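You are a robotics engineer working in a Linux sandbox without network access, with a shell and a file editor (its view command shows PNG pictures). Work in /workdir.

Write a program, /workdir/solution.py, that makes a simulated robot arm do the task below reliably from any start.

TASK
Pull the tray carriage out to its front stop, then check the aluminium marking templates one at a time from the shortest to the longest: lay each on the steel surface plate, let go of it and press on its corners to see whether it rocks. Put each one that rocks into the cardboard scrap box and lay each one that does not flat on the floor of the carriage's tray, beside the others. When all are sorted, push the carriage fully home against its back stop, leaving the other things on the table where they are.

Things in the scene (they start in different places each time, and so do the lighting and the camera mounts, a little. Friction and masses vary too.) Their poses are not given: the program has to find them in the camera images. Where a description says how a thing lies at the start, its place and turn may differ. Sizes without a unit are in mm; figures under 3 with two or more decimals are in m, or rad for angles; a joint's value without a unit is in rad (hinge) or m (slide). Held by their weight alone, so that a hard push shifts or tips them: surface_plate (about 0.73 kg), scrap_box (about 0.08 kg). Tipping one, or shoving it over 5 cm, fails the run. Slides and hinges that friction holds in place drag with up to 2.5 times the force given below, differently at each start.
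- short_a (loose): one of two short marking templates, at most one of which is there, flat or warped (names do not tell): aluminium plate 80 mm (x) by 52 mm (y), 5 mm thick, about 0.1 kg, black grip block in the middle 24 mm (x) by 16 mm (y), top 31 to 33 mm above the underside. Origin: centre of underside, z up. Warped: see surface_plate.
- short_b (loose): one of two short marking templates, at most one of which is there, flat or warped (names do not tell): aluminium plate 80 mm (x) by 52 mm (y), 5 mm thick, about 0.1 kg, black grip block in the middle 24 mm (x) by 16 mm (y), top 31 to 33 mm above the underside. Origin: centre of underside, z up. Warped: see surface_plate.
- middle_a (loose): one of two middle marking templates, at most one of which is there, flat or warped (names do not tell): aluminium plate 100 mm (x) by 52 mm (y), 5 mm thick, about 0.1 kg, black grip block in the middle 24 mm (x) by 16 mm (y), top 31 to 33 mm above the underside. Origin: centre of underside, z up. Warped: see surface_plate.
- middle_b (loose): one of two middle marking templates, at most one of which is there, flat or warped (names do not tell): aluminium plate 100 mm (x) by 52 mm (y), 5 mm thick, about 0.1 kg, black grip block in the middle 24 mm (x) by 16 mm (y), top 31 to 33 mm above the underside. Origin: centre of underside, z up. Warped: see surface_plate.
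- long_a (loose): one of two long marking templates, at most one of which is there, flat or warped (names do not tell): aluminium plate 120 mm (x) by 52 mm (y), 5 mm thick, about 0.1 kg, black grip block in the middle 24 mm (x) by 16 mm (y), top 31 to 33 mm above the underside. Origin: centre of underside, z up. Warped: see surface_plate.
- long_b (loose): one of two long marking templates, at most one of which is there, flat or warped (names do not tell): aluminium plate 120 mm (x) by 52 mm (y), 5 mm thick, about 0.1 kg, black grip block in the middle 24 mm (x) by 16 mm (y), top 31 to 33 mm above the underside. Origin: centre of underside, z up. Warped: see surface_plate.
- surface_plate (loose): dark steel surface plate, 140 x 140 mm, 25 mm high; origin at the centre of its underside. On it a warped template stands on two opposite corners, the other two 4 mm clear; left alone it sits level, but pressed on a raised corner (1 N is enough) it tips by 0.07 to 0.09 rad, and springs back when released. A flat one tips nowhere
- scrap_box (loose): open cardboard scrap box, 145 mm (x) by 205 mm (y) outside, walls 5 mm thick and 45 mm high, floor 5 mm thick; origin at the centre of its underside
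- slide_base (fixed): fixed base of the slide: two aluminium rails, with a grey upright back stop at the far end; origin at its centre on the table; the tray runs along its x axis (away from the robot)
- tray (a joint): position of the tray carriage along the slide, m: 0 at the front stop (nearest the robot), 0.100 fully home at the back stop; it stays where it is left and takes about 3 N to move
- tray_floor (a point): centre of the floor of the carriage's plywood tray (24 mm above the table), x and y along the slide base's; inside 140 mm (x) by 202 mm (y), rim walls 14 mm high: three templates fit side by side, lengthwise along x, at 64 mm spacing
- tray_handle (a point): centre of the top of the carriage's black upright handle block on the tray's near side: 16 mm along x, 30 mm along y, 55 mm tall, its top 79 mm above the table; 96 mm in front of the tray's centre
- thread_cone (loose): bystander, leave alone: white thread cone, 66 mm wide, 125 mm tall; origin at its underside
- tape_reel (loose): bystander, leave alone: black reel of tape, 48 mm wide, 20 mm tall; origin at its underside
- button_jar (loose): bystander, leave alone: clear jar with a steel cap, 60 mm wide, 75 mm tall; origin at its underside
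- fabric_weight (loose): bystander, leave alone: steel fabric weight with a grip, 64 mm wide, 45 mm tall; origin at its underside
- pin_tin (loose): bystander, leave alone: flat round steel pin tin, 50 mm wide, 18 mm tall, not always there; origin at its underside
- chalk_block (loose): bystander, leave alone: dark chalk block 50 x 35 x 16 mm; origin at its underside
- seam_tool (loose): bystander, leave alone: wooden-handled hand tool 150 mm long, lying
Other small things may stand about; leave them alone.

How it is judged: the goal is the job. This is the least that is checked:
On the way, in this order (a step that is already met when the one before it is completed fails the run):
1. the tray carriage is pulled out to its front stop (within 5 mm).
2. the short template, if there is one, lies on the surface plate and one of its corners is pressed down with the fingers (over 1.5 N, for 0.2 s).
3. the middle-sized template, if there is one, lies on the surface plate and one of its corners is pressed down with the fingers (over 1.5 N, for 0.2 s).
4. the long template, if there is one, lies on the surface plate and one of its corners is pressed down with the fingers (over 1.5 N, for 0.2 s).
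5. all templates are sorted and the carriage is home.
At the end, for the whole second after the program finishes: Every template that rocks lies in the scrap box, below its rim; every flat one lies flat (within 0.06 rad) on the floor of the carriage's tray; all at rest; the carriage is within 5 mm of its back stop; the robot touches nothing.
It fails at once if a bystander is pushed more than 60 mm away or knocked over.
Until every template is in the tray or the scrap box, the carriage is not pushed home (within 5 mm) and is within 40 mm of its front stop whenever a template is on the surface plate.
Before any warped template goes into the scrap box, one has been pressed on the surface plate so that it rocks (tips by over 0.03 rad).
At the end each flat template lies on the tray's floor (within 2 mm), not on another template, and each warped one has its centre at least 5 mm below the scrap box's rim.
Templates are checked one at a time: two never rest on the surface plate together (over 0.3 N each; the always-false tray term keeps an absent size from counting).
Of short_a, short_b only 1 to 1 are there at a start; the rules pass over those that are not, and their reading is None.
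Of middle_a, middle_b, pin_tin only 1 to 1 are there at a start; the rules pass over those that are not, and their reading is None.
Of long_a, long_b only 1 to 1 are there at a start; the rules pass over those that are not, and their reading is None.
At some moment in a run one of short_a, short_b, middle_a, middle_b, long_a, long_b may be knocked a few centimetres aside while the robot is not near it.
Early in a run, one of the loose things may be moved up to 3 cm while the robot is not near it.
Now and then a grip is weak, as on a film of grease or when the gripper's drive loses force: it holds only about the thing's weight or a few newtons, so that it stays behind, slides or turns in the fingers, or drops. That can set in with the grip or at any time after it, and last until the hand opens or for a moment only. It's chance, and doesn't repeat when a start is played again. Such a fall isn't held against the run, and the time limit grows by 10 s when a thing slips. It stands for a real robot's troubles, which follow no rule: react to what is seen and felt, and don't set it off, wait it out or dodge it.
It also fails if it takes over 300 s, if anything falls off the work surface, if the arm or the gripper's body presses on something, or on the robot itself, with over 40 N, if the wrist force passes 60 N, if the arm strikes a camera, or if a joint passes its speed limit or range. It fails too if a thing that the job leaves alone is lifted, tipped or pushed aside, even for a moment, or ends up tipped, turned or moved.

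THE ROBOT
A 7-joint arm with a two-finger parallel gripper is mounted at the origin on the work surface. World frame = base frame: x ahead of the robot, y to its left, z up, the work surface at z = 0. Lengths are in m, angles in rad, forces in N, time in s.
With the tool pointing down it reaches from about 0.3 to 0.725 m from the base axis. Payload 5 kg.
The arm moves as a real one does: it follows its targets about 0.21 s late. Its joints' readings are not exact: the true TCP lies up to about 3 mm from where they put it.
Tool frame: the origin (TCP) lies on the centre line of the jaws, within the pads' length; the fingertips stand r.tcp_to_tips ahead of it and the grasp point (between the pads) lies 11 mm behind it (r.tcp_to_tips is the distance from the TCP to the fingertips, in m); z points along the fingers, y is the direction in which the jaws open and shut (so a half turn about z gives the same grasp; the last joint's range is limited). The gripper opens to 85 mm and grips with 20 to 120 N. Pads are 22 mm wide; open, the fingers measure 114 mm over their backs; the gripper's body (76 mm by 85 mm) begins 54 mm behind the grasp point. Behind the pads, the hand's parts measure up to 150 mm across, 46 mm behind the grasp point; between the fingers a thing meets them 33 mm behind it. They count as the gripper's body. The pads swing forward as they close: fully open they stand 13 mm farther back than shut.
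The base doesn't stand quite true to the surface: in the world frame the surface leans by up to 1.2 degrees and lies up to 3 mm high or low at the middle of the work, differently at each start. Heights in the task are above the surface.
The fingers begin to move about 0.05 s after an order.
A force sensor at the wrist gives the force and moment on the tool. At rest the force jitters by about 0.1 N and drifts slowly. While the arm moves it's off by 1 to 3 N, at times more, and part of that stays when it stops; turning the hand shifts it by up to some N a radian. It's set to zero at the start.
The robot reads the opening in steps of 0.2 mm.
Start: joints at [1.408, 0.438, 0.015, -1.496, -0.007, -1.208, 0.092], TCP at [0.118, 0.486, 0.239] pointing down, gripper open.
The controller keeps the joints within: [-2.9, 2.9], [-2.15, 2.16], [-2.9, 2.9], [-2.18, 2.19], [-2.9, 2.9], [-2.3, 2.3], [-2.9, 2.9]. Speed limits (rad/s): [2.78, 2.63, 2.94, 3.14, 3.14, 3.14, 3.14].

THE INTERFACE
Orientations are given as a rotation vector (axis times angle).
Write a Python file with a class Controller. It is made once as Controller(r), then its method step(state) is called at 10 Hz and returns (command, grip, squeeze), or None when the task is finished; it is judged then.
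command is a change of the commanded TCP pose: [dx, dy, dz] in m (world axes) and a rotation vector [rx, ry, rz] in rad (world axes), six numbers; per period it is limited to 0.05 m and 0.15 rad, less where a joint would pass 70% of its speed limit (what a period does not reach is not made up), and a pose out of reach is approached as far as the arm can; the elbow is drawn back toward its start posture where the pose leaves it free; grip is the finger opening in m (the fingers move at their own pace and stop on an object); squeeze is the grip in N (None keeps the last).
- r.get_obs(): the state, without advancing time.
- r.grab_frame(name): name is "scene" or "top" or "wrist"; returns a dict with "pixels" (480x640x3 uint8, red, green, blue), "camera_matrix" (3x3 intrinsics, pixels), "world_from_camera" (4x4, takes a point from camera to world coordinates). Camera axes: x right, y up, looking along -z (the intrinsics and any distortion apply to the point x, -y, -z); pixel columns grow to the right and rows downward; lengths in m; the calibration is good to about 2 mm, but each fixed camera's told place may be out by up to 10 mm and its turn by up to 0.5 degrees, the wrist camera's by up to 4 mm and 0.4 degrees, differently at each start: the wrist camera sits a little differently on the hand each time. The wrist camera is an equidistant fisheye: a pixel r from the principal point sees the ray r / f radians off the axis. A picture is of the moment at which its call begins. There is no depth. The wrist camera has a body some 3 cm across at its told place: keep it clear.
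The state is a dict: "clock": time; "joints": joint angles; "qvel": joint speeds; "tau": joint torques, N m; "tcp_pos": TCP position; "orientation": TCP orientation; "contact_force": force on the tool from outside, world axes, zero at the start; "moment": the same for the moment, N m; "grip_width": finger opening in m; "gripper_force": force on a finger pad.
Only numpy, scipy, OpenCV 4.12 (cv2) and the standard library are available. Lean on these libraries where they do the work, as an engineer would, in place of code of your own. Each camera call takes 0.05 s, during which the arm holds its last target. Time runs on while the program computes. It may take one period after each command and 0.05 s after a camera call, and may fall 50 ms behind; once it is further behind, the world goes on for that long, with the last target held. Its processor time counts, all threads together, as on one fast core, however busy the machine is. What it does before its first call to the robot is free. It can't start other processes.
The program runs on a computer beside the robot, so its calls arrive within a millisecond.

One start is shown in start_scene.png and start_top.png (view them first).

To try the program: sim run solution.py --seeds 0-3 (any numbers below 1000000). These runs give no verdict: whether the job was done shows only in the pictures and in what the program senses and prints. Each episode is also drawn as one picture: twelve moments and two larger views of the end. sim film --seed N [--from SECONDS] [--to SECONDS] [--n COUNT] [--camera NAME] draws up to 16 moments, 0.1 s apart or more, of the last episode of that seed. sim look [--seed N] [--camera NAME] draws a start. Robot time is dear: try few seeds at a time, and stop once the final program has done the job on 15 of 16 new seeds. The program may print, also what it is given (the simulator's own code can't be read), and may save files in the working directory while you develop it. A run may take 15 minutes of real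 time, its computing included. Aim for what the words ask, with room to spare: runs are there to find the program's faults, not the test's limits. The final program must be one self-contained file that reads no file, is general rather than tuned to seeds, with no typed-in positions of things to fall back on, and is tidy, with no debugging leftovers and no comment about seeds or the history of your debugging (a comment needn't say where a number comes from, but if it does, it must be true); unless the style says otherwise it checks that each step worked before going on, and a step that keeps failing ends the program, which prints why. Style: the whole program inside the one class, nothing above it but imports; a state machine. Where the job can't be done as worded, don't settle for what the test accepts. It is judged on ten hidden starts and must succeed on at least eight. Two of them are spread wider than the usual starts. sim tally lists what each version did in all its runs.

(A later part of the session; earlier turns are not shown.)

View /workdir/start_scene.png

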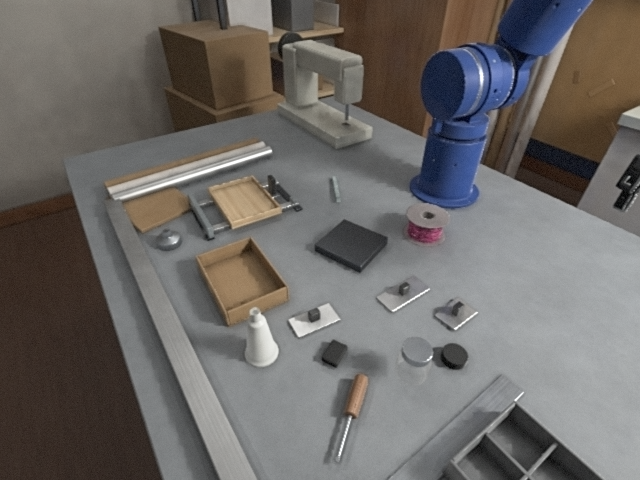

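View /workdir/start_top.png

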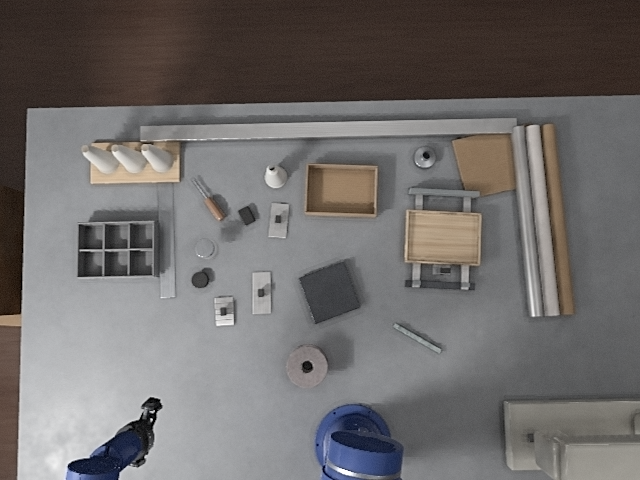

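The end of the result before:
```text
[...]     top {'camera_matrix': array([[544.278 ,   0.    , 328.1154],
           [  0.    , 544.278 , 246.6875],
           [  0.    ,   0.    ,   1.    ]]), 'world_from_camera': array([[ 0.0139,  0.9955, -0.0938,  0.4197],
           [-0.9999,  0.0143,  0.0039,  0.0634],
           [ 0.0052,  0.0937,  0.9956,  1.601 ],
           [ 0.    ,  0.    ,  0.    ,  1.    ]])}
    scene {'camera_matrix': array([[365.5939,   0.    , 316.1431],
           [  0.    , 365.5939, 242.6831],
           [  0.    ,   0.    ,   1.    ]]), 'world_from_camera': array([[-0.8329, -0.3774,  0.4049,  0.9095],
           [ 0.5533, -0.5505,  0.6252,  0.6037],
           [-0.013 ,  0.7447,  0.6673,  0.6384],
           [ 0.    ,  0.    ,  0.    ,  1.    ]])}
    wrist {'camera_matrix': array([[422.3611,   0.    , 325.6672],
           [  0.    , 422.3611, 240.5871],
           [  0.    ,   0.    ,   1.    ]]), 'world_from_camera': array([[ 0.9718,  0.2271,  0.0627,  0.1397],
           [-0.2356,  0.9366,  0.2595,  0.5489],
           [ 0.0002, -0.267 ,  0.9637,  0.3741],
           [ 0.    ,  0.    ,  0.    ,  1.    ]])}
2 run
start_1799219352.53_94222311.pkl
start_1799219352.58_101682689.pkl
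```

```bash
cd /workdir; cat > dev/ortho.py <<'E'
import pickle,glob,cv2,numpy as np
out=[]
for f in sorted(glob.glob('data/start_*.pkl')):
    st,fr=pickle.load(open(f,'rb')); F=fr['top']
    res=0.001
    xs=np.arange(0.8,0.2,-res); ys=np.arange(0.5,-0.5,-res)
    X,Y=np.meshgrid(xs,ys,indexing='ij')
    P=np.stack([X,Y,0*X+0.02],-1); T=F['world_from_camera'];K=F['camera_matrix']
    c=(P-T[:3,3])@T[:3,:3]
    u=K[0,0]*c[...,0]/-c[...,2]+K[0,2]; v=K[1,1]*-c[...,1]/-c[...,2]+K[1,2]
    im=cv2.remap(F['pixels'][...,::-1].copy(),u.astype('f4'),v.astype('f4'),cv2.INTER_CUBIC)
    for i in range(0,1000,100): cv2.putText(im,'%.1f'%ys[i],(i,10),0,.4,(0,0,255)); cv2.line(im,(i,0),(i,20),(0,0,255))
    for i in range(0,600,100): cv2.putText(im,'%.1f'%xs[i],(0,i),0,.4,(0,0,255)); cv2.line(im,(0,i),(20,i),(0,0,255))
    out.append(im)
cv2.imwrite('m1.png',np.vstack(out))
E
python3 dev/ortho.py
```

View /workdir/m1.png

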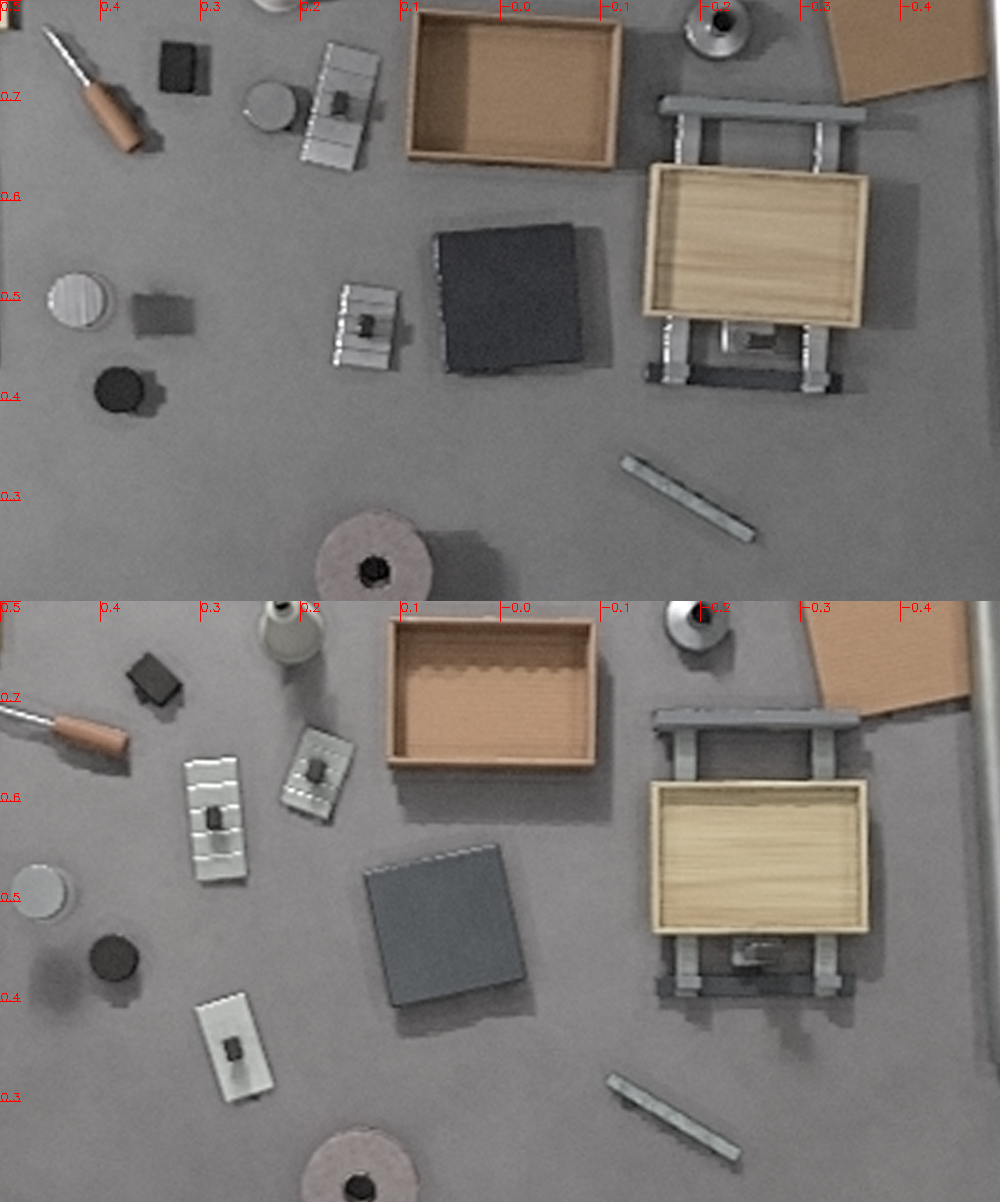

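```bash
cd /workdir; cat > dev/ex1.py <<'E'
import numpy as np, pickle, time
from scipy.spatial.transform import Rotation as R
def down(yaw,tilt=0): return R.from_euler('z',yaw)*R.from_euler('y',-tilt)*R.from_rotvec([np.pi,0,0])
class Controller:
    def __init__(s,r):
        s.r=r; s.g=s.run(); s.grip=0.085; s.log=[]; s.fr={}
    def step(s,st):
        s.st=st
        d=next(s.g,None)
        if d is None:
            pickle.dump((s.log,s.fr),open('/workdir/data/ex1.pkl','wb')); return None
        s.log.append((st,s.p.copy(),s.grip))
        return d,s.grip,40
    def move(s,p,rot,v=0.3,wait=6):
        p=np.array(p,float); dp=p-s.p; dr=(rot*s.R.inv()).as_rotvec()
        n=int(max(np.linalg.norm(dp)/v*15,np.linalg.norm(dr)/1.0*15,2))+1
        u=np.linspace(0,1,n+1); u=u*u*(3-2*u)
        for k in np.diff(u):
            s.p=s.p+dp*k
            yield np.r_[dp*k,dr*k]
        s.R=rot
        for _ in range(wait): yield np.zeros(6)
        print(round(s.st['clock'],1),p,'err',(s.st['tcp_pos']-p).round(4),(R.from_rotvec(s.st['orientation'])*rot.inv()).as_rotvec().round(4),s.st['joints'].round(2),s.st['contact_force'].round(1))
    def snap(s,n): s.fr[n]=(s.st,s.r.grab_frame('wrist'))
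    def run(s):
        s.p=s.st['tcp_pos'].copy(); s.R=R.from_rotvec(s.st['orientation'])
        yield from s.move([0.33,0.265,0.12],down(0.26)); s.snap('mid')
        yield from s.move([0.56,0.285,0.12],down(0.05)); s.snap('long')
        yield from s.move([0.60,0.185,0.09],down(-0.35)); s.snap('short')
        yield from s.move([0.45,0.055,0.17],down(0)); s.snap('plate')
        s.grip=0
        yield from s.move([0.48,-0.26,0.22],down(0)); s.snap('tray')
        yield from s.move([0.42,-0.26,0.13],down(0)); s.snap('handle')
        s.grip=0.085
        yield from s.move([0.66,0.0,0.2],down(0)); s.snap('box')
        yield from s.move([0.72,0.0,0.12],down(0))
        yield from s.move([0.76,0.0,0.12],down(0))
        s.p=s.st['tcp_pos'].copy(); s.R=R.from_rotvec(s.st['orientation'])
        yield from s.move([0.78,0.0,0.12],down(0,0.25))
E
sim run dev/ex1.py --seeds 1; python3 -c "
import pickle,cv2,numpy as np
log,fr=pickle.load(open('data/ex1.pkl','rb'))
im=[f['pixels'][...,::-1] for s,f in fr.values()]; im.append(im[0]*0)
cv2.imwrite('m1.png',np.vstack([np.hstack(im[0:3]),np.hstack(im[3:6]),np.hstack(im[6:8]+im[7:8])]))
"
```

View /workdir/m1.png

```text
seed 1: ran (17.75 s)
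  peaks (forces smoothed over 0.04 s; joint_speed as a share of its limit): {'wrist_N': 2.01, 'joint_speed': 0.51}
  printed:
    2.3 [0.33  0.265 0.12 ] err [-0.0009  0.0002 -0.001 ] [-0.0017  0.0016 -0.0004] [ 0.96  0.52 -0.25 -1.83  0.17 -0.81  0.37] [-0.5  0.3 -0. ]
    4.2 [0.56  0.285 0.12 ] err [0.0003 0.0011 0.0011] [ 0.001  -0.0029  0.0009] [ 0.55  0.85 -0.01 -1.13  0.01 -1.15  0.48] [-0.8  0.2 -0. ]
    5.5 [0.6   0.185 0.09 ] err [-0.0013  0.0003 -0.0022] [-0.0019  0.0034 -0.0003] [ 0.38  0.89 -0.02 -1.16  0.02 -1.09  0.71] [-1.1  0.3 -0.1]
    7.2 [0.45  0.055 0.17 ] err [ 0.0001  0.0009 -0.0006] [-0.0007  0.0008  0.0013] [ 0.26  0.44 -0.06 -1.74  0.03 -0.97  0.19] [-1.   0.  -0.1]
    9.6 [ 0.48 -0.26  0.22] err [0.0003 0.0008 0.0005] [ 0.     -0.0014  0.0023] [-0.41  0.56 -0.   -1.36  0.   -1.22 -0.42] [-0.8  0.3  0.1]
    10.8 [ 0.42 -0.26  0.13] err [0.0007 0.0004 0.001 ] [-0.0003 -0.0013  0.0011] [-0.44  0.57 -0.04 -1.65  0.03 -0.92 -0.49] [-0.8  0.3  0.2]
    13.4 [0.66 0.   0.2 ] err [0.0001 0.0011 0.0013] [-0.0001 -0.0024  0.0011] [-0.02  0.82  0.2  -0.93 -0.15 -1.41  0.14] [-0.8 -0.   0.1]
    14.6 [0.72 0.   0.12] err [-0.      0.0004  0.001 ] [-0.0003 -0.0015  0.0001] [-0.03  1.05  0.29 -0.68 -0.25 -1.43  0.15] [-1.   0.2 -0.2]
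    15.4 [0.76 0.   0.12] err [-0.0049  0.0007 -0.0014] [-0.0032 -0.0013  0.0075] [-0.06  1.19  0.64 -0.36 -0.6  -1.66  0.15] [-0.8 -0.1 -0. ]
    16.4 [0.78 0.   0.12] err [0.     0.0011 0.0025] [-0.      0.0001  0.0017] [-0.07  0.96  0.32 -0.92 -0.32 -1.05  0.21] [-0.9  0.2 -0.1]
seed 1 drawn, picture: /workdir/pics/film_3_1.png
1 run
```

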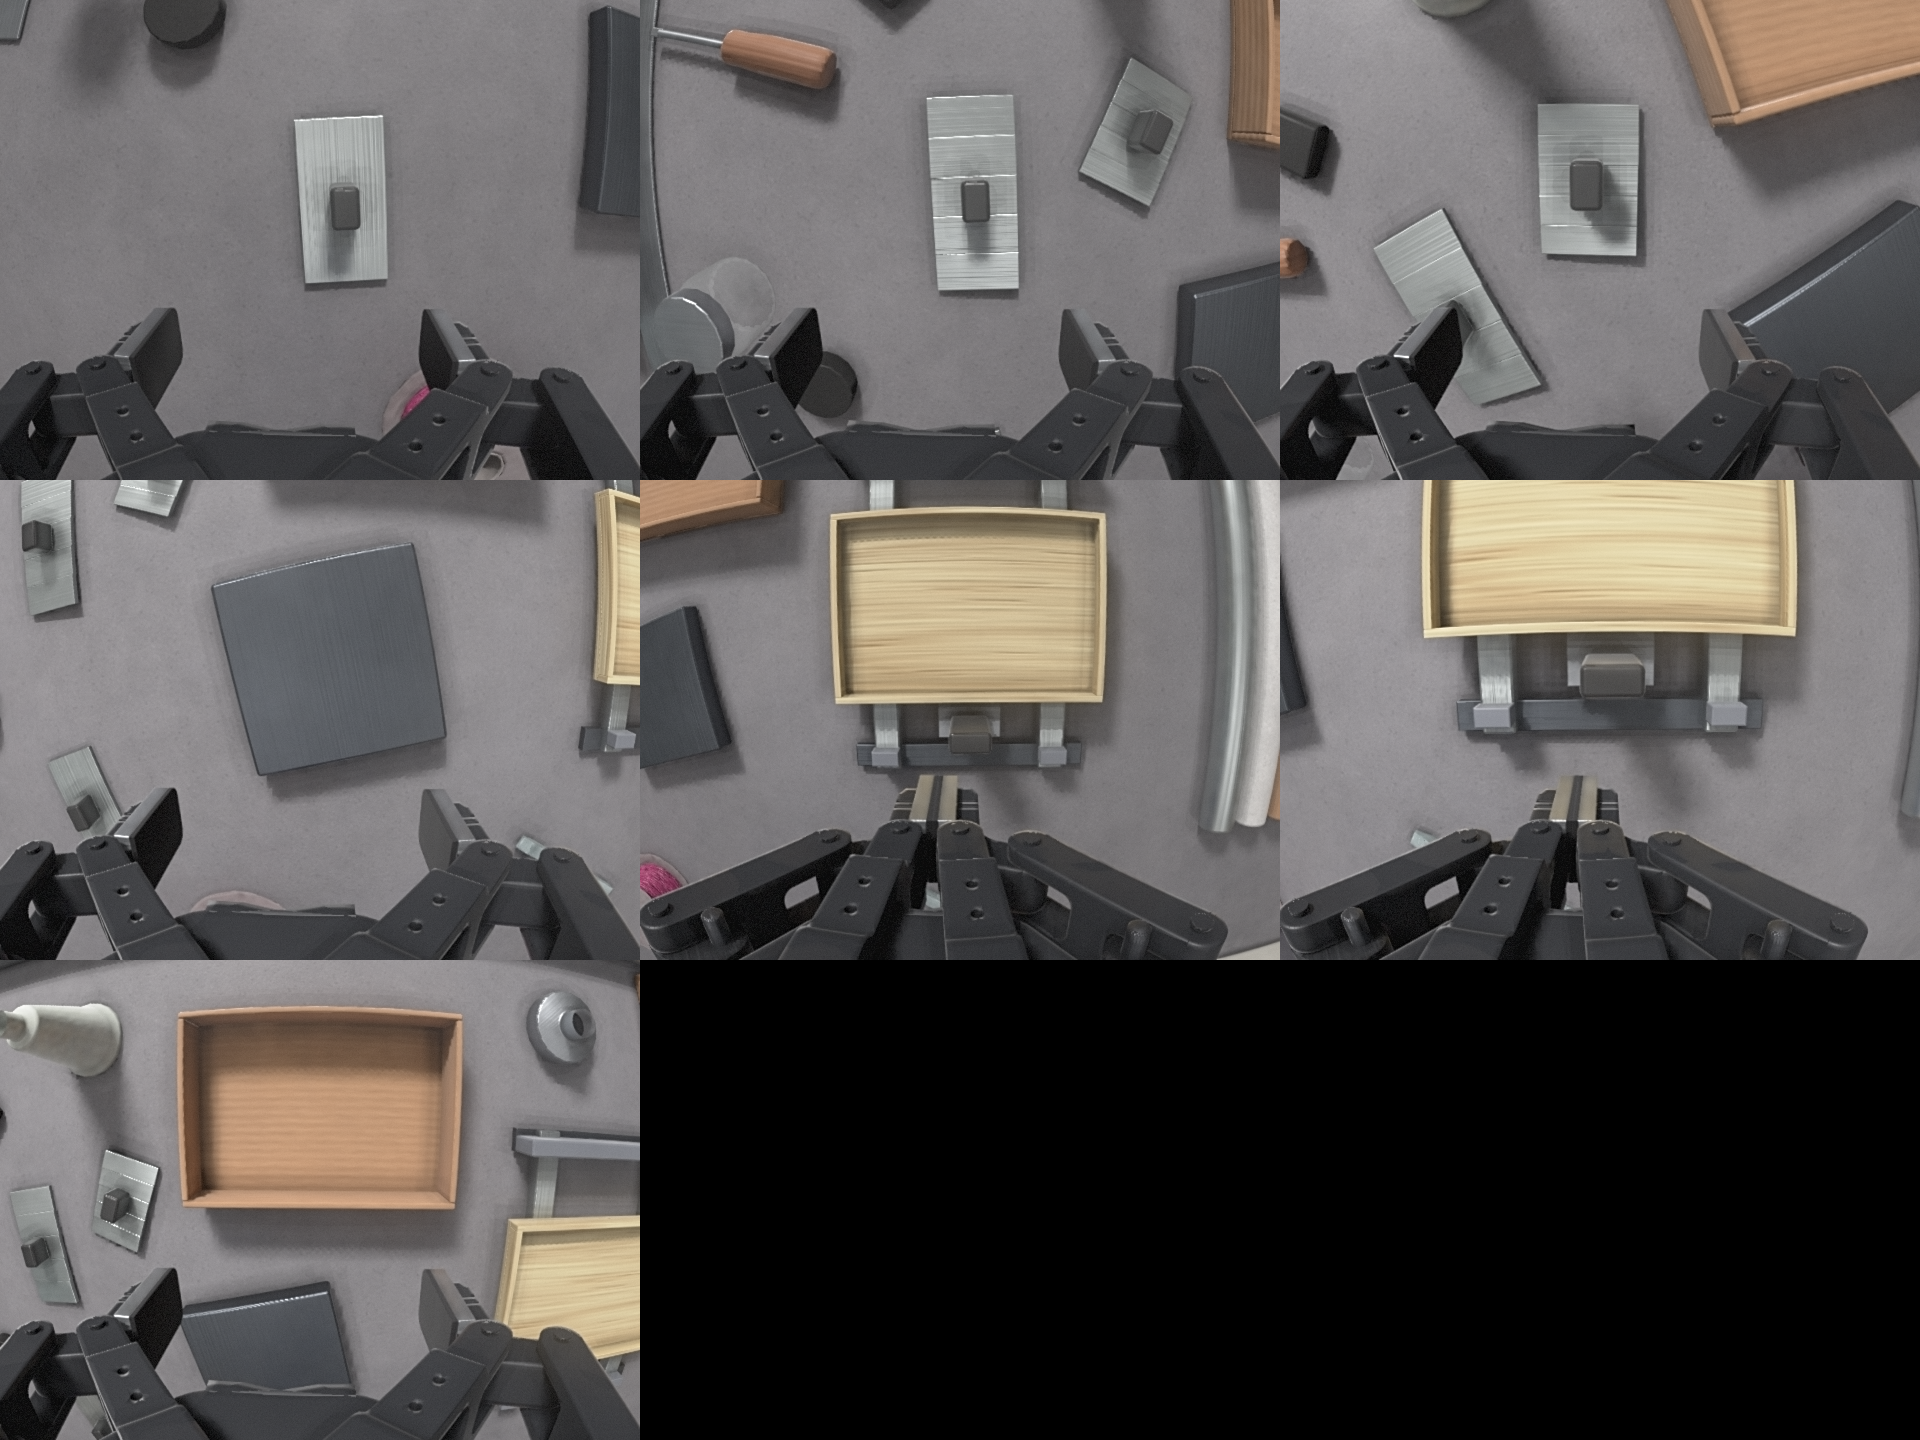

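```bash
cd /workdir; for s in $(seq 11 34); do sim look --seed $s --camera top; done | tail -1
cat > dev/vis.py <<'E'
import cv2
import numpy as np
from scipy.optimize import least_squares
from scipy.spatial.transform import Rotation

class V:
    LENGTHS = {"short": 0.080, "middle": 0.100, "long": 0.120}
    WIDTH = 0.052
    # name: (outline x, outline y, height of the outline, colour weights that make the inside stand out)
    SHAPES = {
        "short": (0.080, 0.052, 0.005, (0, 0, 1)),
        "middle": (0.100, 0.052, 0.005, (0, 0, 1)),
        "long": (0.120, 0.052, 0.005, (0, 0, 1)),
        "plate": (0.140, 0.140, 0.025, (-1 / 3, -1 / 3, -1 / 3)),
        "box": (0.145, 0.205, 0.045, (1, 0, -1)),
        "tray": (0.150, 0.212, 0.038, (1, 0, -1)),
    }
    BLOCK_RISE = 0.026

    @staticmethod
    def pose(position, yaw=0.0):
        matrix = np.eye(4)
        matrix[:3, :3] = Rotation.from_euler("z", yaw).as_matrix()
        matrix[:3, 3] = position
        return matrix

    @staticmethod
    def yaw_of(pose):
        return np.arctan2(pose[1, 0], pose[0, 0])

    @staticmethod
    def apply(pose, points):
        return np.asarray(points) @ pose[:3, :3].T + pose[:3, 3]

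    def project(self, view, points):
        x, y, z = np.moveaxis(self.apply(np.linalg.inv(view["pose"]), points) * (1, -1, -1), -1, 0)
        if view["fisheye"]:
            radius = np.hypot(x, y) + 1e-12
            scale = np.arctan2(radius, z) / radius
        else:
            scale = 1 / z
        k = view["matrix"]
        return k[0, 0] * x * scale + k[0, 2], k[1, 1] * y * scale + k[1, 2]

    def sample(self, view, points):
        u, v = self.project(view, points)
        return cv2.remap(view["image"], u.astype(np.float32), v.astype(np.float32), cv2.INTER_LINEAR,
                         borderMode=cv2.BORDER_REPLICATE)

    def rectify(self, view, pose, half_x, half_y, step):
        nx, ny = round(half_x / step), round(half_y / step)
        y, x = np.mgrid[-ny:ny + 1, -nx:nx + 1] * step
        return self.sample(view, self.apply(pose, np.dstack([x, y, 0 * x])))

    def search(self, view, name, centre, reach, yaws, step, count=1):
        size_x, size_y, _, weights = self.SHAPES[name]
        half = reach + np.hypot(size_x, size_y) / 2 + 0.01
        flat = self.rectify(view, self.pose(centre), half, half, step) @ np.float32(weights)
        if name in self.LENGTHS:
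            raised = self.rectify(view, self.pose(centre + (0, 0, self.BLOCK_RISE)), half, half, step)[..., 2]
            ring = cv2.blur(flat, (round(0.048 / step) | 1,) * 2)
            block = cv2.blur(raised, (round(0.014 / step) | 1,) * 2)
            darkness = np.clip((ring - block) / (ring + 1) / 0.25, 0, 1)
        n = flat.shape[0]
        mid = n // 2
        hx, hy = round(size_x / 2 / step), round(size_y / 2 / step)
        best, best_yaw = np.zeros((n, n), np.float32), np.zeros((n, n), np.float32)
        for yaw in yaws:
            turn = cv2.getRotationMatrix2D((mid, mid), np.degrees(yaw), 1)
            image = cv2.warpAffine(flat, turn, (n, n), borderMode=cv2.BORDER_REPLICATE)
            gx = cv2.Sobel(image, cv2.CV_32F, 1, 0, scale=1 / 8)
            gy = cv2.Sobel(image, cv2.CV_32F, 0, 1, scale=1 / 8)
            norm = cv2.magnitude(gx, gy) + 3
            gx, gy = cv2.blur(gx / norm, (1, 2 * hy - 1)), cv2.blur(gy / norm, (2 * hx - 1, 1))
            sides = [np.roll(gx, hx, 1), -np.roll(gx, -hx, 1), np.roll(gy, hy, 0), -np.roll(gy, -hy, 0)]
            score = 0.75 * sum(sides) / 4 + 0.25 * np.minimum.reduce(sides)
            score = cv2.warpAffine(score, turn, (n, n), flags=cv2.INTER_LINEAR | cv2.WARP_INVERSE_MAP)
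            best_yaw[score > best] = yaw
            best = np.maximum(best, score)
        if name in self.LENGTHS:
            best *= darkness
        best *= cv2.circle(np.zeros((n, n), np.uint8), (mid, mid), round(reach / step), 1, -1)
        found = []
        for _ in range(count):
            _, score, _, (col, row) = cv2.minMaxLoc(best)
            found.append((score, self.pose(centre + np.array([col - mid, row - mid, 0]) * step, best_yaw[row, col])))
            cv2.circle(best, (col, row), round(0.8 * min(size_x, size_y) / step), 0, -1)
        return found
E
cat > dev/t_top.py <<'E'
import sys,pickle,glob,time; sys.path.insert(0,'dev')
from vis import *
cv2.setNumThreads(1)
v=V()
st,fr=pickle.load(open(sorted(glob.glob('data/start_*.pkl'))[1],'rb')); F=fr['top']
outs=[]
for i in list(range(1,9))+list(range(11,35)):
    im=cv2.imread(f'pics/look_{i}.png')
    view=dict(image=im[...,::-1].astype('f4'),pose=F['world_from_camera'],matrix=F['camera_matrix'],fisheye=False)
    t=time.time(); s=''
    for name,cnt,yaws in [('plate',2,np.arange(-.785,.785,.06)),('box',3,np.arange(-.6,.6,.05)),('short',4,np.arange(-1.57,1.57,.1)),('middle',4,np.arange(-1.57,1.57,.1)),('long',4,np.arange(-1.57,1.57,.1))]:
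        res=v.search(view,name,np.array([.5,0,v.SHAPES[name][2]]),.5,yaws,.0025,cnt)
        s+=' '+name+' '+' '.join('%.2f'%r[0] for r in res)
        sx,sy=v.SHAPES[name][:2]
        for sc,p in res[:2 if name=='box' else 1]:
            u,w=v.project(view,v.apply(p,np.array([[1,1,0],[1,-1,0],[-1,-1,0],[-1,1,0]])*[sx/2,sy/2,0]))
            cv2.polylines(im,[np.int32(np.c_[u,w]*16)],True,dict(short=(0,0,255),middle=(0,255,0),long=(255,0,0)).get(name,(0,255,255)),1,cv2.LINE_AA,4)
    print(i,'%.2fs'%(time.time()-t),s)
    outs.append(im[110:390,140:520])
cv2.imwrite('m1.png',np.vstack([np.hstack(outs[i:i+4]) for i in range(0,16,4)]))
cv2.imwrite('m2.png',np.vstack([np.hstack(outs[i:i+4]) for i in range(16,32,4)]))
E
python3 dev/t_top.py
```

View /workdir/m1.png

View /workdir/m2.png

```text
picture: /workdir/pics/look_34.png
1 0.54s  plate 0.64 0.39 box 0.71 0.64 0.30 short 0.83 0.67 0.42 0.40 middle 0.89 0.76 0.33 0.33 long 0.83 0.37 0.33 0.29
2 0.52s  plate 0.65 0.42 box 0.66 0.63 0.24 short 0.71 0.42 0.40 0.34 middle 0.41 0.40 0.39 0.34 long 0.74 0.41 0.36 0.29
3 0.51s  plate 0.73 0.37 box 0.63 0.59 0.23 short 0.63 0.61 0.55 0.37 middle 0.72 0.59 0.56 0.29 long 0.72 0.66 0.43 0.39
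4 0.53s  plate 0.73 0.44 box 0.65 0.63 0.24 short 0.73 0.42 0.40 0.39 middle 0.75 0.45 0.39 0.32 long 0.69 0.41 0.37 0.36
5 0.54s  plate 0.74 0.37 box 0.68 0.60 0.24 short 0.76 0.75 0.72 0.41 middle 0.80 0.71 0.38 0.32 long 0.81 0.38 0.33 0.32
6 0.53s  plate 0.61 0.41 box 0.60 0.53 0.23 short 0.76 0.58 0.48 0.35 middle 0.81 0.35 0.31 0.31 long 0.79 0.36 0.25 0.23
7 0.49s  plate 0.78 0.37 box 0.65 0.58 0.24 short 0.77 0.50 0.43 0.41 middle 0.82 0.43 0.33 0.28 long 0.74 0.37 0.32 0.30
8 0.52s  plate 0.76 0.33 box 0.65 0.59 0.23 short 0.67 0.62 0.31 0.29 middle 0.45 0.30 0.29 0.26 long 0.82 0.29 0.28 0.24
11 0.52s  plate 0.75 0.42 box 0.67 0.59 0.28 short 0.52 0.44 0.33 0.32 middle 0.61 0.46 0.45 0.32 long 0.61 0.32 0.31 0.25
12 0.53s  plate 0.64 0.43 box 0.67 0.62 0.26 short 0.76 0.74 0.43 0.36 middle 0.79 0.74 0.52 0.47 long 0.77 0.42 0.34 0.32
13 0.53s  plate 0.69 0.34 box 0.62 0.59 0.22 short 0.77 0.70 0.39 0.32 middle 0.83 0.40 0.40 0.36 long 0.79 0.38 0.32 0.30
14 0.52s  plate 0.75 0.43 box 0.62 0.56 0.25 short 0.71 0.51 0.38 0.36 middle 0.49 0.39 0.38 0.34 long 0.57 0.45 0.40 0.36
15 0.51s  plate 0.58 0.33 box 0.63 0.57 0.23 short 0.86 0.69 0.38 0.36 middle 0.86 0.46 0.36 0.33 long 0.86 0.39 0.38 0.29
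16 0.54s  plate 0.73 0.38 box 0.68 0.58 0.25 short 0.84 0.66 0.38 0.37 middle 0.81 0.46 0.37 0.34 long 0.86 0.34 0.33 0.28
17 0.54s  plate 0.77 0.38 box 0.58 0.54 0.23 short 0.77 0.47 0.37 0.31 middle 0.74 0.49 0.35 0.34 long 0.74 0.28 0.26 0.26
18 0.54s  plate 0.59 0.34 box 0.66 0.61 0.23 short 0.74 0.58 0.43 0.43 middle 0.63 0.44 0.33 0.33 long 0.78 0.49 0.47 0.35
19 0.55s  plate 0.65 0.39 box 0.64 0.63 0.23 short 0.85 0.56 0.46 0.44 middle 0.89 0.47 0.44 0.34 long 0.82 0.57 0.37 0.30
20 0.52s  plate 0.63 0.35 box 0.66 0.57 0.25 short 0.61 0.40 0.40 0.35 middle 0.75 0.42 0.35 0.28 long 0.79 0.37 0.30 0.27
21 0.53s  plate 0.73 0.42 box 0.59 0.59 0.23 short 0.50 0.44 0.41 0.39 middle 0.78 0.38 0.36 0.26 long 0.68 0.41 0.25 0.24
22 0.53s  plate 0.43 0.36 box 0.67 0.52 0.26 short 0.84 0.39 0.35 0.33 middle 0.81 0.53 0.39 0.39 long 0.78 0.37 0.35 0.35
23 0.49s  plate 0.69 0.37 box 0.67 0.64 0.25 short 0.81 0.52 0.35 0.31 middle 0.79 0.46 0.38 0.37 long 0.82 0.33 0.30 0.29
24 0.51s  plate 0.64 0.40 box 0.69 0.60 0.25 short 0.80 0.50 0.40 0.35 middle 0.82 0.52 0.38 0.36 long 0.72 0.37 0.36 0.32
25 0.53s  plate 0.64 0.44 box 0.66 0.57 0.25 short 0.83 0.43 0.34 0.30 middle 0.66 0.36 0.33 0.31 long 0.84 0.30 0.29 0.25
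26 0.57s  plate 0.73 0.41 box 0.64 0.61 0.23 short 0.71 0.37 0.33 0.32 middle 0.51 0.35 0.31 0.30 long 0.68 0.41 0.29 0.26
27 0.57s  plate 0.73 0.41 box 0.67 0.63 0.23 short 0.66 0.35 0.33 0.33 middle 0.70 0.42 0.41 0.30 long 0.78 0.35 0.28 0.27
28 0.55s  plate 0.75 0.41 box 0.69 0.63 0.24 short 0.78 0.42 0.40 0.33 middle 0.57 0.41 0.37 0.37 long 0.87 0.42 0.33 0.33
29 0.53s  plate 0.66 0.39 box 0.66 0.51 0.22 short 0.74 0.41 0.39 0.36 middle 0.80 0.49 0.46 0.32 long 0.74 0.31 0.29 0.28
30 0.54s  plate 0.54 0.37 box 0.63 0.59 0.24 short 0.82 0.41 0.38 0.36 middle 0.74 0.49 0.44 0.37 long 0.83 0.44 0.39 0.32
31 0.52s  plate 0.73 0.35 box 0.66 0.65 0.24 short 0.73 0.36 0.34 0.32 middle 0.76 0.42 0.38 0.37 long 0.75 0.31 0.30 0.29
32 0.54s  plate 0.72 0.38 box 0.66 0.55 0.25 short 0.85 0.39 0.39 0.35 middle 0.90 0.48 0.45 0.35 long 0.86 0.44 0.39 0.32
33 0.54s  plate 0.67 0.38 box 0.66 0.54 0.24 short 0.87 0.46 0.40 0.34 middle 0.86 0.51 0.41 0.38 long 0.89 0.38 0.35 0.35
34 0.53s  plate 0.59 0.38 box 0.64 0.61 0.23 short 0.83 0.36 0.35 0.30 middle 0.85 0.44 0.39 0.38 long 0.79 0.34 0.27 0.27
```

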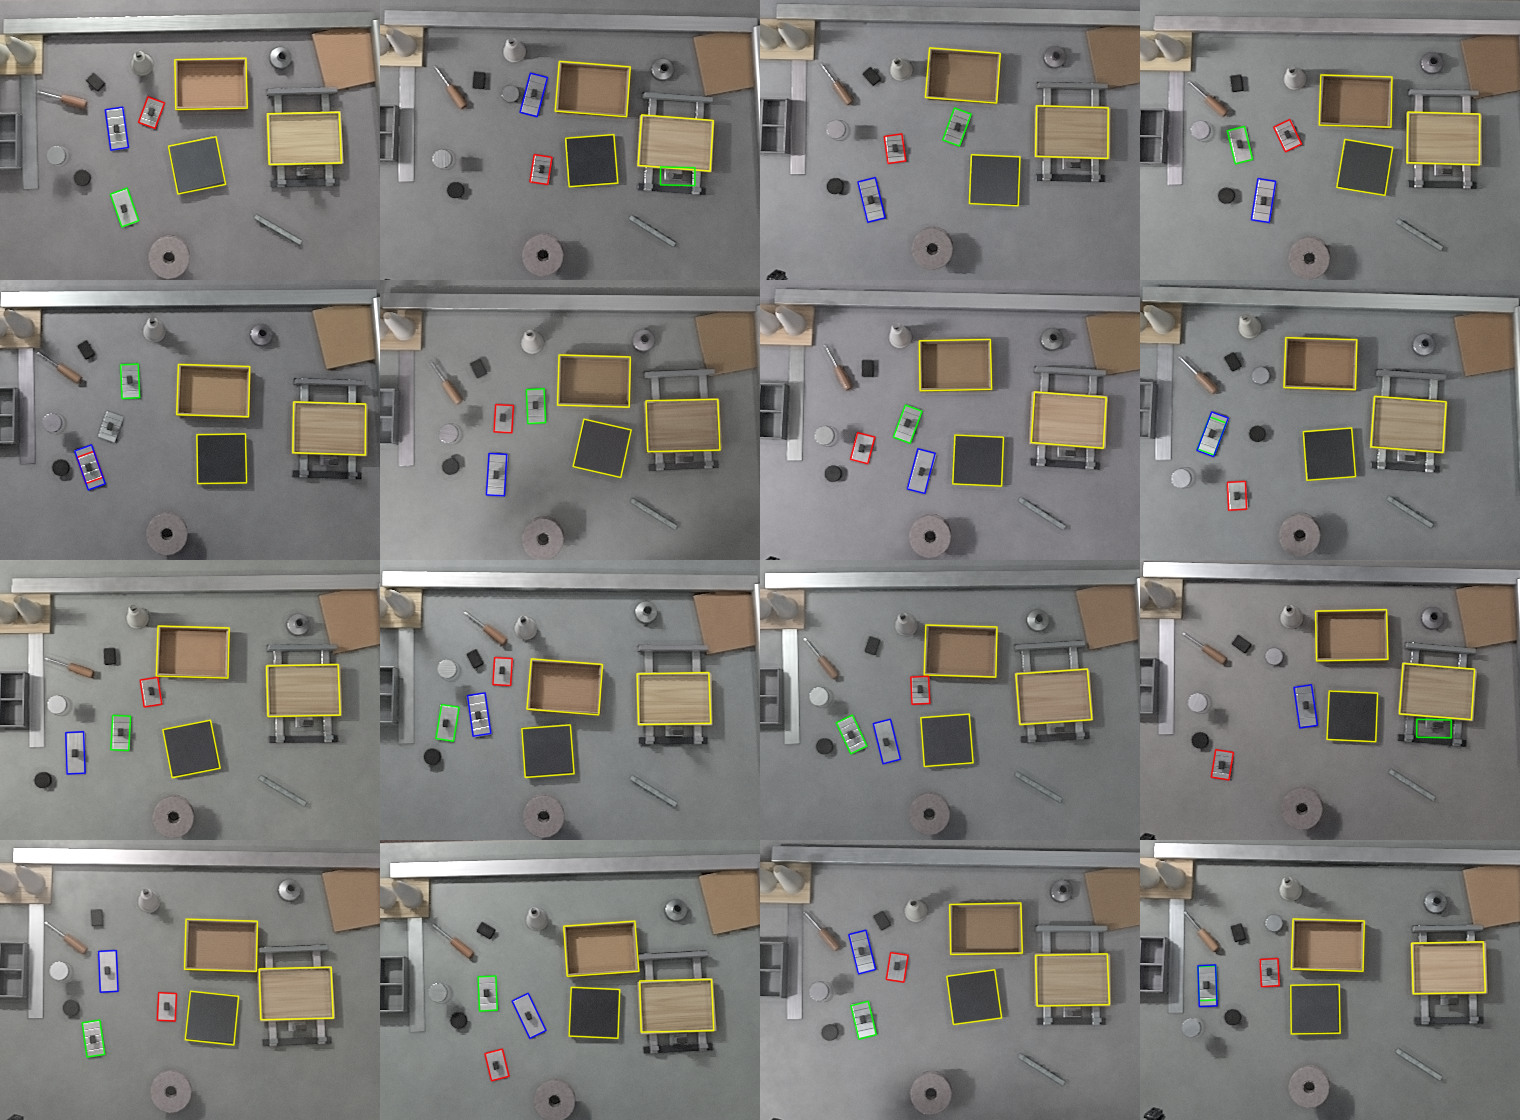

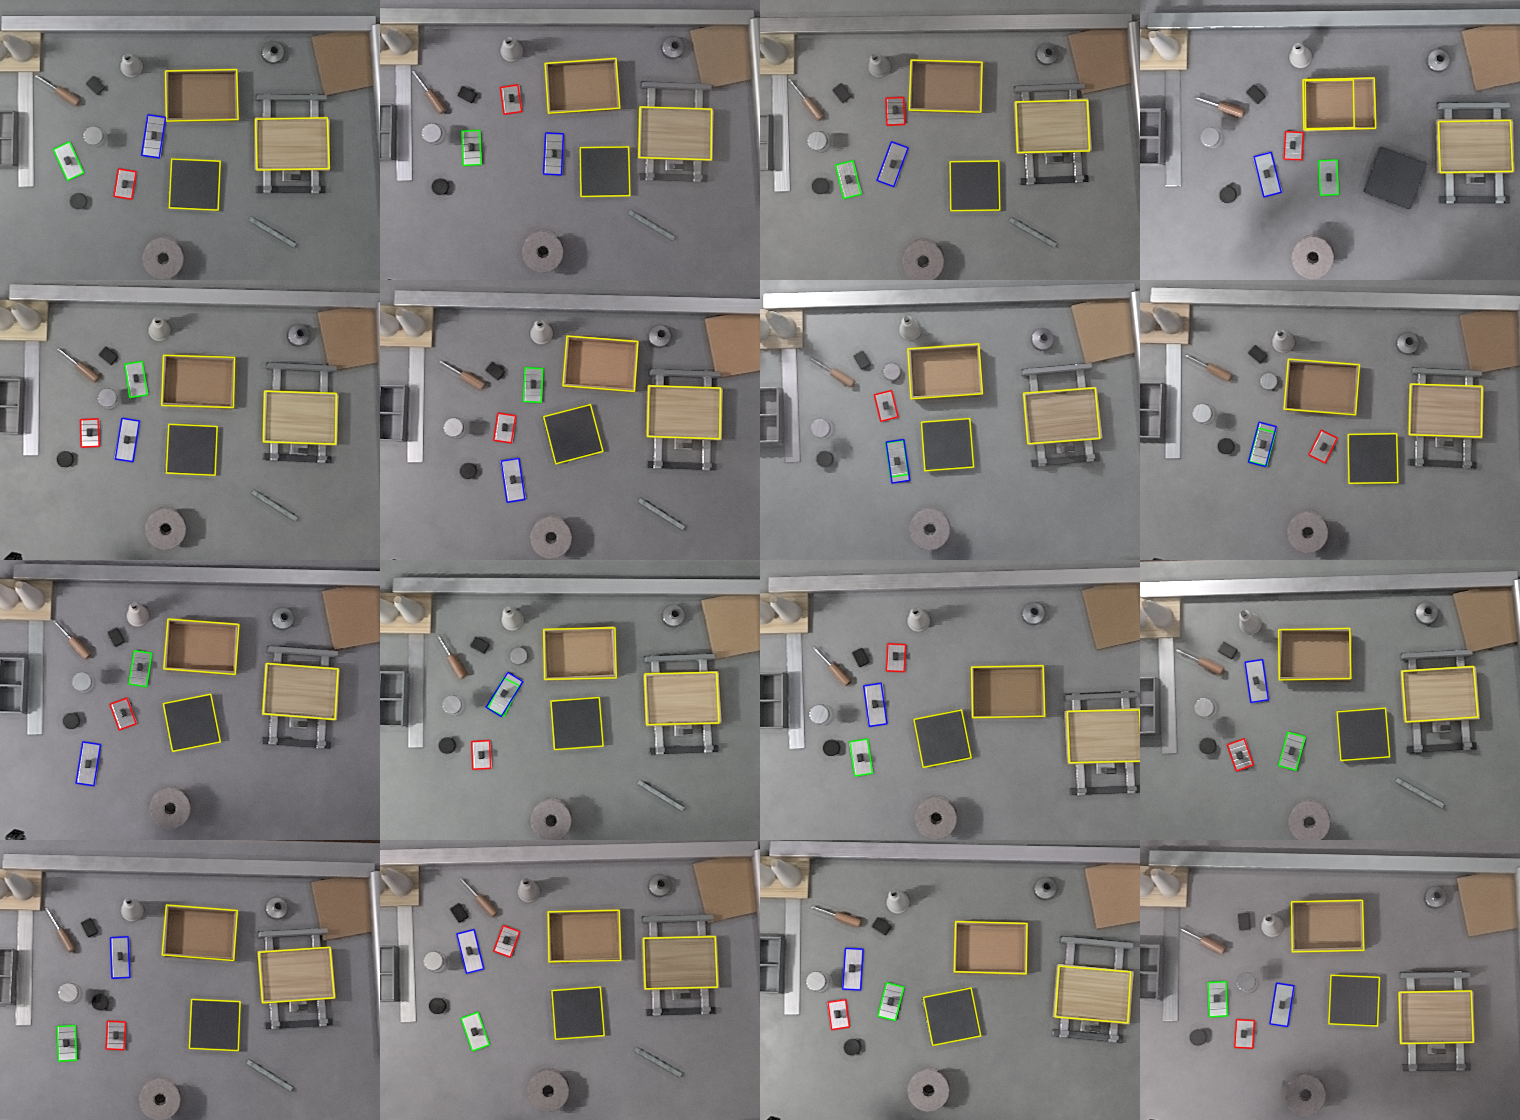

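```bash
cd /workdir; python3 - <<'E'
s=open('dev/vis.py').read()
s=s.replace('''        if name in self.LENGTHS:
            best *= darkness
''','''        if name in self.LENGTHS:
            best *= darkness
        if name == "plate":
            value = colour.max(axis=2)
            best *= np.clip((1 - cv2.blur(value, (round(0.11 / step) | 1,) * 2) / np.percentile(value, 70)) / 0.3, 0, 1)
''').replace('''        flat = self.rectify(view, self.pose(centre), half, half, step) @ np.float32(weights)
''','''        colour = self.rectify(view, self.pose(centre), half, half, step)
        flat = colour @ np.float32(weights)
''').replace('''            score = 0.75''','''            sides = [np.maximum(side, -0.5 * side) for side in sides]
            score = 0.75''')
s+='''
    def outline(self, name):
        size_x, size_y = self.SHAPES[name][:2]
        points, normals = [], []
        for normal, depth, span in (((1, 0), size_x, size_y), ((-1, 0), size_x, size_y),
                                    ((0, 1), size_y, size_x), ((0, -1), size_y, size_x)):
            for along in np.linspace(-0.38, 0.38, 6) * span:
                points.append((normal[0] * depth / 2 - normal[1] * along, normal[1] * depth / 2 + normal[0] * along, 0))
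                normals.append((*normal, 0))
        return np.array(points), np.array(normals, float)

    def edges(self, view, name, pose, points, normals, reach):
        step = 0.00025
        offsets = np.arange(-reach - 0.002, reach + 0.002, step)
        tangents = np.cross(normals, (0, 0, 1))
        profile = sum(self.sample(view, self.apply(pose, (points + along * tangents)[:, None]
                                                   + offsets[:, None] * normals[:, None]))
                      for along in np.linspace(-0.003, 0.003, 9)) / 9 @ np.float32(self.SHAPES[name][3])
        fall = -gaussian_filter1d(profile, 0.0006 / step, axis=1, order=1) / step * 0.001
        fall = np.maximum(fall, -0.4 * fall) * (np.abs(offsets) <= reach)
        strength = fall.max(axis=1)
        return self.apply(pose, points + offsets[fall.argmax(axis=1), None] * normals), strength

    def fit(self, view, name, pose, tilt=False):
        points, normals = self.outline(name)
        eye = view["pose"][:3, 3]

        def moved(change):
            result = pose.copy()
            result[:3, 3] += change[:3] * 0.001
            result[:3, :3] = Rotation.from_rotvec(np.r_[change[4:] if tilt else (0, 0), change[3]] * 0.01).as_matrix() @ pose[:3, :3]
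            return result

        def misfit(change):
            inverse = np.linalg.inv(moved(change))
            start, end = self.apply(inverse, eye), self.apply(inverse, seen)
            hits = start + (end - start) * (start[2] / (start[2] - end[:, 2:]))
            return np.sum((hits - points) * normals, axis=1) * 1000

        for reach in (0.007, 0.004, 0.002):
            seen, strength = self.edges(view, name, pose, points, normals, reach)
            weight = np.clip(strength / 4, 0, 1)
            solution = least_squares(lambda c: np.r_[misfit(c) * weight, 0.01 * c], np.zeros(6 if tilt else 4), loss="soft_l1",
                                     f_scale=reach * 150, max_nfev=15)
            res = misfit(solution.x)
            good = (np.abs(res) < 0.8) & (strength > 2)
            pose = moved(solution.x)
        self.dbg=(seen,good,res,strength)
        return pose, good.reshape(4, -1).mean(axis=1)
'''
s=s.replace("from scipy.optimize","from scipy.ndimage import gaussian_filter1d\nfrom scipy.optimize")
open('dev/vis.py','w').write(s)
E
python3 dev/t_top.py | awk '{print $1,$3,$4,$5,$6,$7,$8,$9}' | column -c 200
cat > dev/t_w.py <<'E'
import sys,pickle,glob,time; sys.path.insert(0,'dev')
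from vis import *
np.set_printoptions(precision=4,suppress=True,linewidth=160)
cv2.setNumThreads(1)
v=V(); log,fr=pickle.load(open('data/ex1.pkl','rb'))
outs=[]
for key,names,c in [('mid',['short','middle','long'],[.35,.265]),('long',['short','middle','long'],[.58,.285]),('short',['short','middle','long'],[.62,.185]),('plate',['plate'],[.47,.055]),('tray',['tray'],[.54,-.26]),('box',['box'],[.7,0])]:
    st,F=fr[key]; im=F['pixels'][...,::-1].copy()
    view=dict(image=F['pixels'].astype('f4'),pose=F['world_from_camera'],matrix=F['camera_matrix'],fisheye=True)
    T=np.eye(4);T[:3,:3]=Rotation.from_rotvec(st['orientation']).as_matrix();T[:3,3]=st['tcp_pos']
    print('mount',(np.linalg.inv(T)@view['pose'])[:3,3],Rotation.from_matrix((np.linalg.inv(T)@view['pose'])[:3,:3]).as_euler('xyz'))
    for name in names:
        t=time.time()
        (sc,p),=v.search(view,name,np.array([*c,v.SHAPES[name][2]]),.06,np.arange(-.78,.78,.06),.002)
        t1=time.time()
        q6,g6=v.fit(view,name,p,True)
        q,g=v.fit(view,name,p)
        print(key,name,'%.2f'%sc,q[:3,3],round(v.yaw_of(q),3),g,'|',q6[:3,3],q6[:3,2],'%.2f %.2f'%(t1-t,time.time()-t1))
        if name.startswith(key):
            print('   ',v.dbg[2].round(1),'\n   ',v.dbg[3].round(0))
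            u,w=v.project(view,v.dbg[0])
            for a,b,gd in zip(u,w,v.dbg[1]): cv2.circle(im,(int(a*16),int(b*16)),20,(0,255,0) if gd else (0,0,255),-1,cv2.LINE_AA,4)
    outs.append(im)
cv2.imwrite('m1.png',np.vstack([np.hstack(outs[:3]),np.hstack(outs[3:])]))
E
python3 dev/t_w.py
```

```text
mount [ 0.0666  0.0065 -0.1354] [2.8727 0.0002 1.571 ]
mid short 0.52 [0.344  0.2511 0.004 ] 0.316 [0. 1. 1. 1.] | [0.3424 0.2506 0.0034] [-0.0807 -0.0277  0.9964] 0.01 0.02
mid middle 0.76 [0.3551 0.2549 0.0081] 0.318 [1. 1. 1. 1.] | [0.3555 0.2548 0.0056] [ 0.0843 -0.0181  0.9963] 0.01 0.02
    [ 0.1  0.1  0.2  0.2  0.2 -0.   0.2  0.2  0.2  0.2  0.   0.  -0.7 -0.6 -0.6 -0.5 -0.2 -0.2 -0.4 -0.6 -0.3 -0.5 -0.4 -0.4] 
    [71. 64. 62. 60. 61. 62. 56. 48. 43. 50. 51. 47. 47. 49. 45. 54. 51. 48. 28. 35. 34. 37. 36. 33.]
mid long 0.45 [0.3632 0.2574 0.0042] 0.315 [0.     1.     0.8333 0.8333] | [0.3634 0.2574 0.0045] [ 0.0064 -0.0073  1.    ] 0.01 0.02
mount [ 0.0666  0.0065 -0.1354] [2.8726 0.0002 1.571 ]
long short 0.51 [0.5662 0.274  0.0041] 0.093 [0.6667 1.     1.     1.    ] | [0.5663 0.2742 0.0032] [0.0398 0.0899 0.9952] 0.01 0.02
long middle 0.69 [ 0.5733  0.2747 -0.0022] 0.091 [1.     1.     1.     0.8333] | [0.5734 0.2748 0.0012] [-0.065   0.0395  0.9971] 0.01 0.02
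long long 0.69 [0.5868 0.276  0.0057] 0.094 [1. 1. 1. 1.] | [0.5874 0.2763 0.0041] [0.0585 0.0831 0.9948] 0.01 0.03
    [ 0.   0.   0.   0.3  0.   0.5 -0.2  0.   0.   0.3  0.5  0.8 -0.2 -0.2 -0.4 -0.4 -0.4 -0.4 -0.  -0.3 -0.5 -0.5 -0.5 -0.8] 
    [30. 44. 45. 55. 59. 52. 59. 66. 63. 62. 66. 67. 31. 38. 34. 45. 47. 39. 46. 46. 35. 34. 23. 20.]
mount [ 0.0666  0.0065 -0.1354] [2.8726 0.0003 1.571 ]
short short 0.85 [0.6358 0.1744 0.0047] -0.36 [1. 1. 1. 1.] | [0.6359 0.1746 0.0051] [0.0256 0.0758 0.9968] 0.01 0.02
    [-0.  -0.  -0.   0.2  0.2  0.2 -0.2  0.   0.   0.3  0.3  0.5  0.   0.  -0.2 -0.2 -0.5 -0.5 -0.  -0.  -0.3 -0.3 -0.  -0.3] 
    [25. 35. 35. 31. 31. 41. 60. 65. 63. 65. 65. 67. 29. 32. 32. 43. 31. 24. 60. 55. 64. 58. 52. 47.]
short middle 0.42 [0.6267 0.1779 0.0023] -0.359 [1.     0.     0.8333 0.8333] | [0.6265 0.1776 0.0028] [-0.0827 -0.086   0.9929] 0.01 0.02
short long 0.28 [ 0.6529  0.168  -0.0002] -0.364 [0.     1.     0.5    0.6667] | [0.6465 0.171  0.0111] [-0.1706  0.3196  0.9321] 0.01 0.03
mount [ 0.0666  0.0065 -0.1354] [2.8726 0.0002 1.571 ]
plate plate 0.59 [0.4788 0.0447 0.0189] 0.211 [0.     0.1667 0.3333 0.1667] | [0.4774 0.0442 0.0198] [-0.0878 -0.0263  0.9958] 0.02 0.02
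    [-0.9 -0.9 -1.1 -1.1 -1.1 -1.2 -0.8 -1.  -1.1 -1.1 -1.1 -1.3  0.5  0.7  1.   1.   0.9  1.2  0.9  0.9  0.9  0.8  0.8  0.6] 
    [32. 42. 35. 22. 25. 39.  7.  8.  7.  7.  6.  5. 27. 28. 28. 26. 27. 30. 29. 25. 24. 21. 21. 25.]
mount [ 0.0666  0.0065 -0.1354] [2.8727 0.0002 1.5709]
tray tray 0.84 [ 0.5494 -0.2676  0.0389] 0.008 [1. 1. 1. 1.] | [ 0.5497 -0.2678  0.0389] [ 0.0183 -0.0063  0.9998] 0.02 0.02
    [-0.3 -0.  -0.  -0.   0.2 -0.   0.2 -0.  -0.  -0.  -0.3 -0.  -0.3 -0.3 -0.  -0.   0.2  0.5  0.5  0.2 -0.  -0.  -0.  -0.5] 
    [10. 11. 10. 11. 11. 12. 11. 11. 10. 10. 10. 10. 11. 12. 12. 12. 12. 12. 10.  9.  9. 10. 10. 10.]
mount [ 0.0666  0.0065 -0.1354] [2.8726 0.0002 1.571 ]
box box 0.87 [ 0.7124 -0.0002  0.0406] -0.008 [1. 1. 1. 1.] | [ 0.7128 -0.0005  0.0405] [ 0.0223 -0.0083  0.9997] 0.02 0.02
    [-0.1 -0.1 -0.   0.   0.   0.1  0.2 -0.   0.   0.  -0.2 -0.1 -0.5 -0.3  0.   0.   0.3  0.6  0.2  0.2  0.   0.  -0.2 -0.2] 
    [16. 15. 15. 15. 16. 16. 17. 17. 16. 15. 15. 15. 16. 16. 16. 16. 16. 16. 14. 14. 14. 15. 15. 16.]
bash: column: command not found
```

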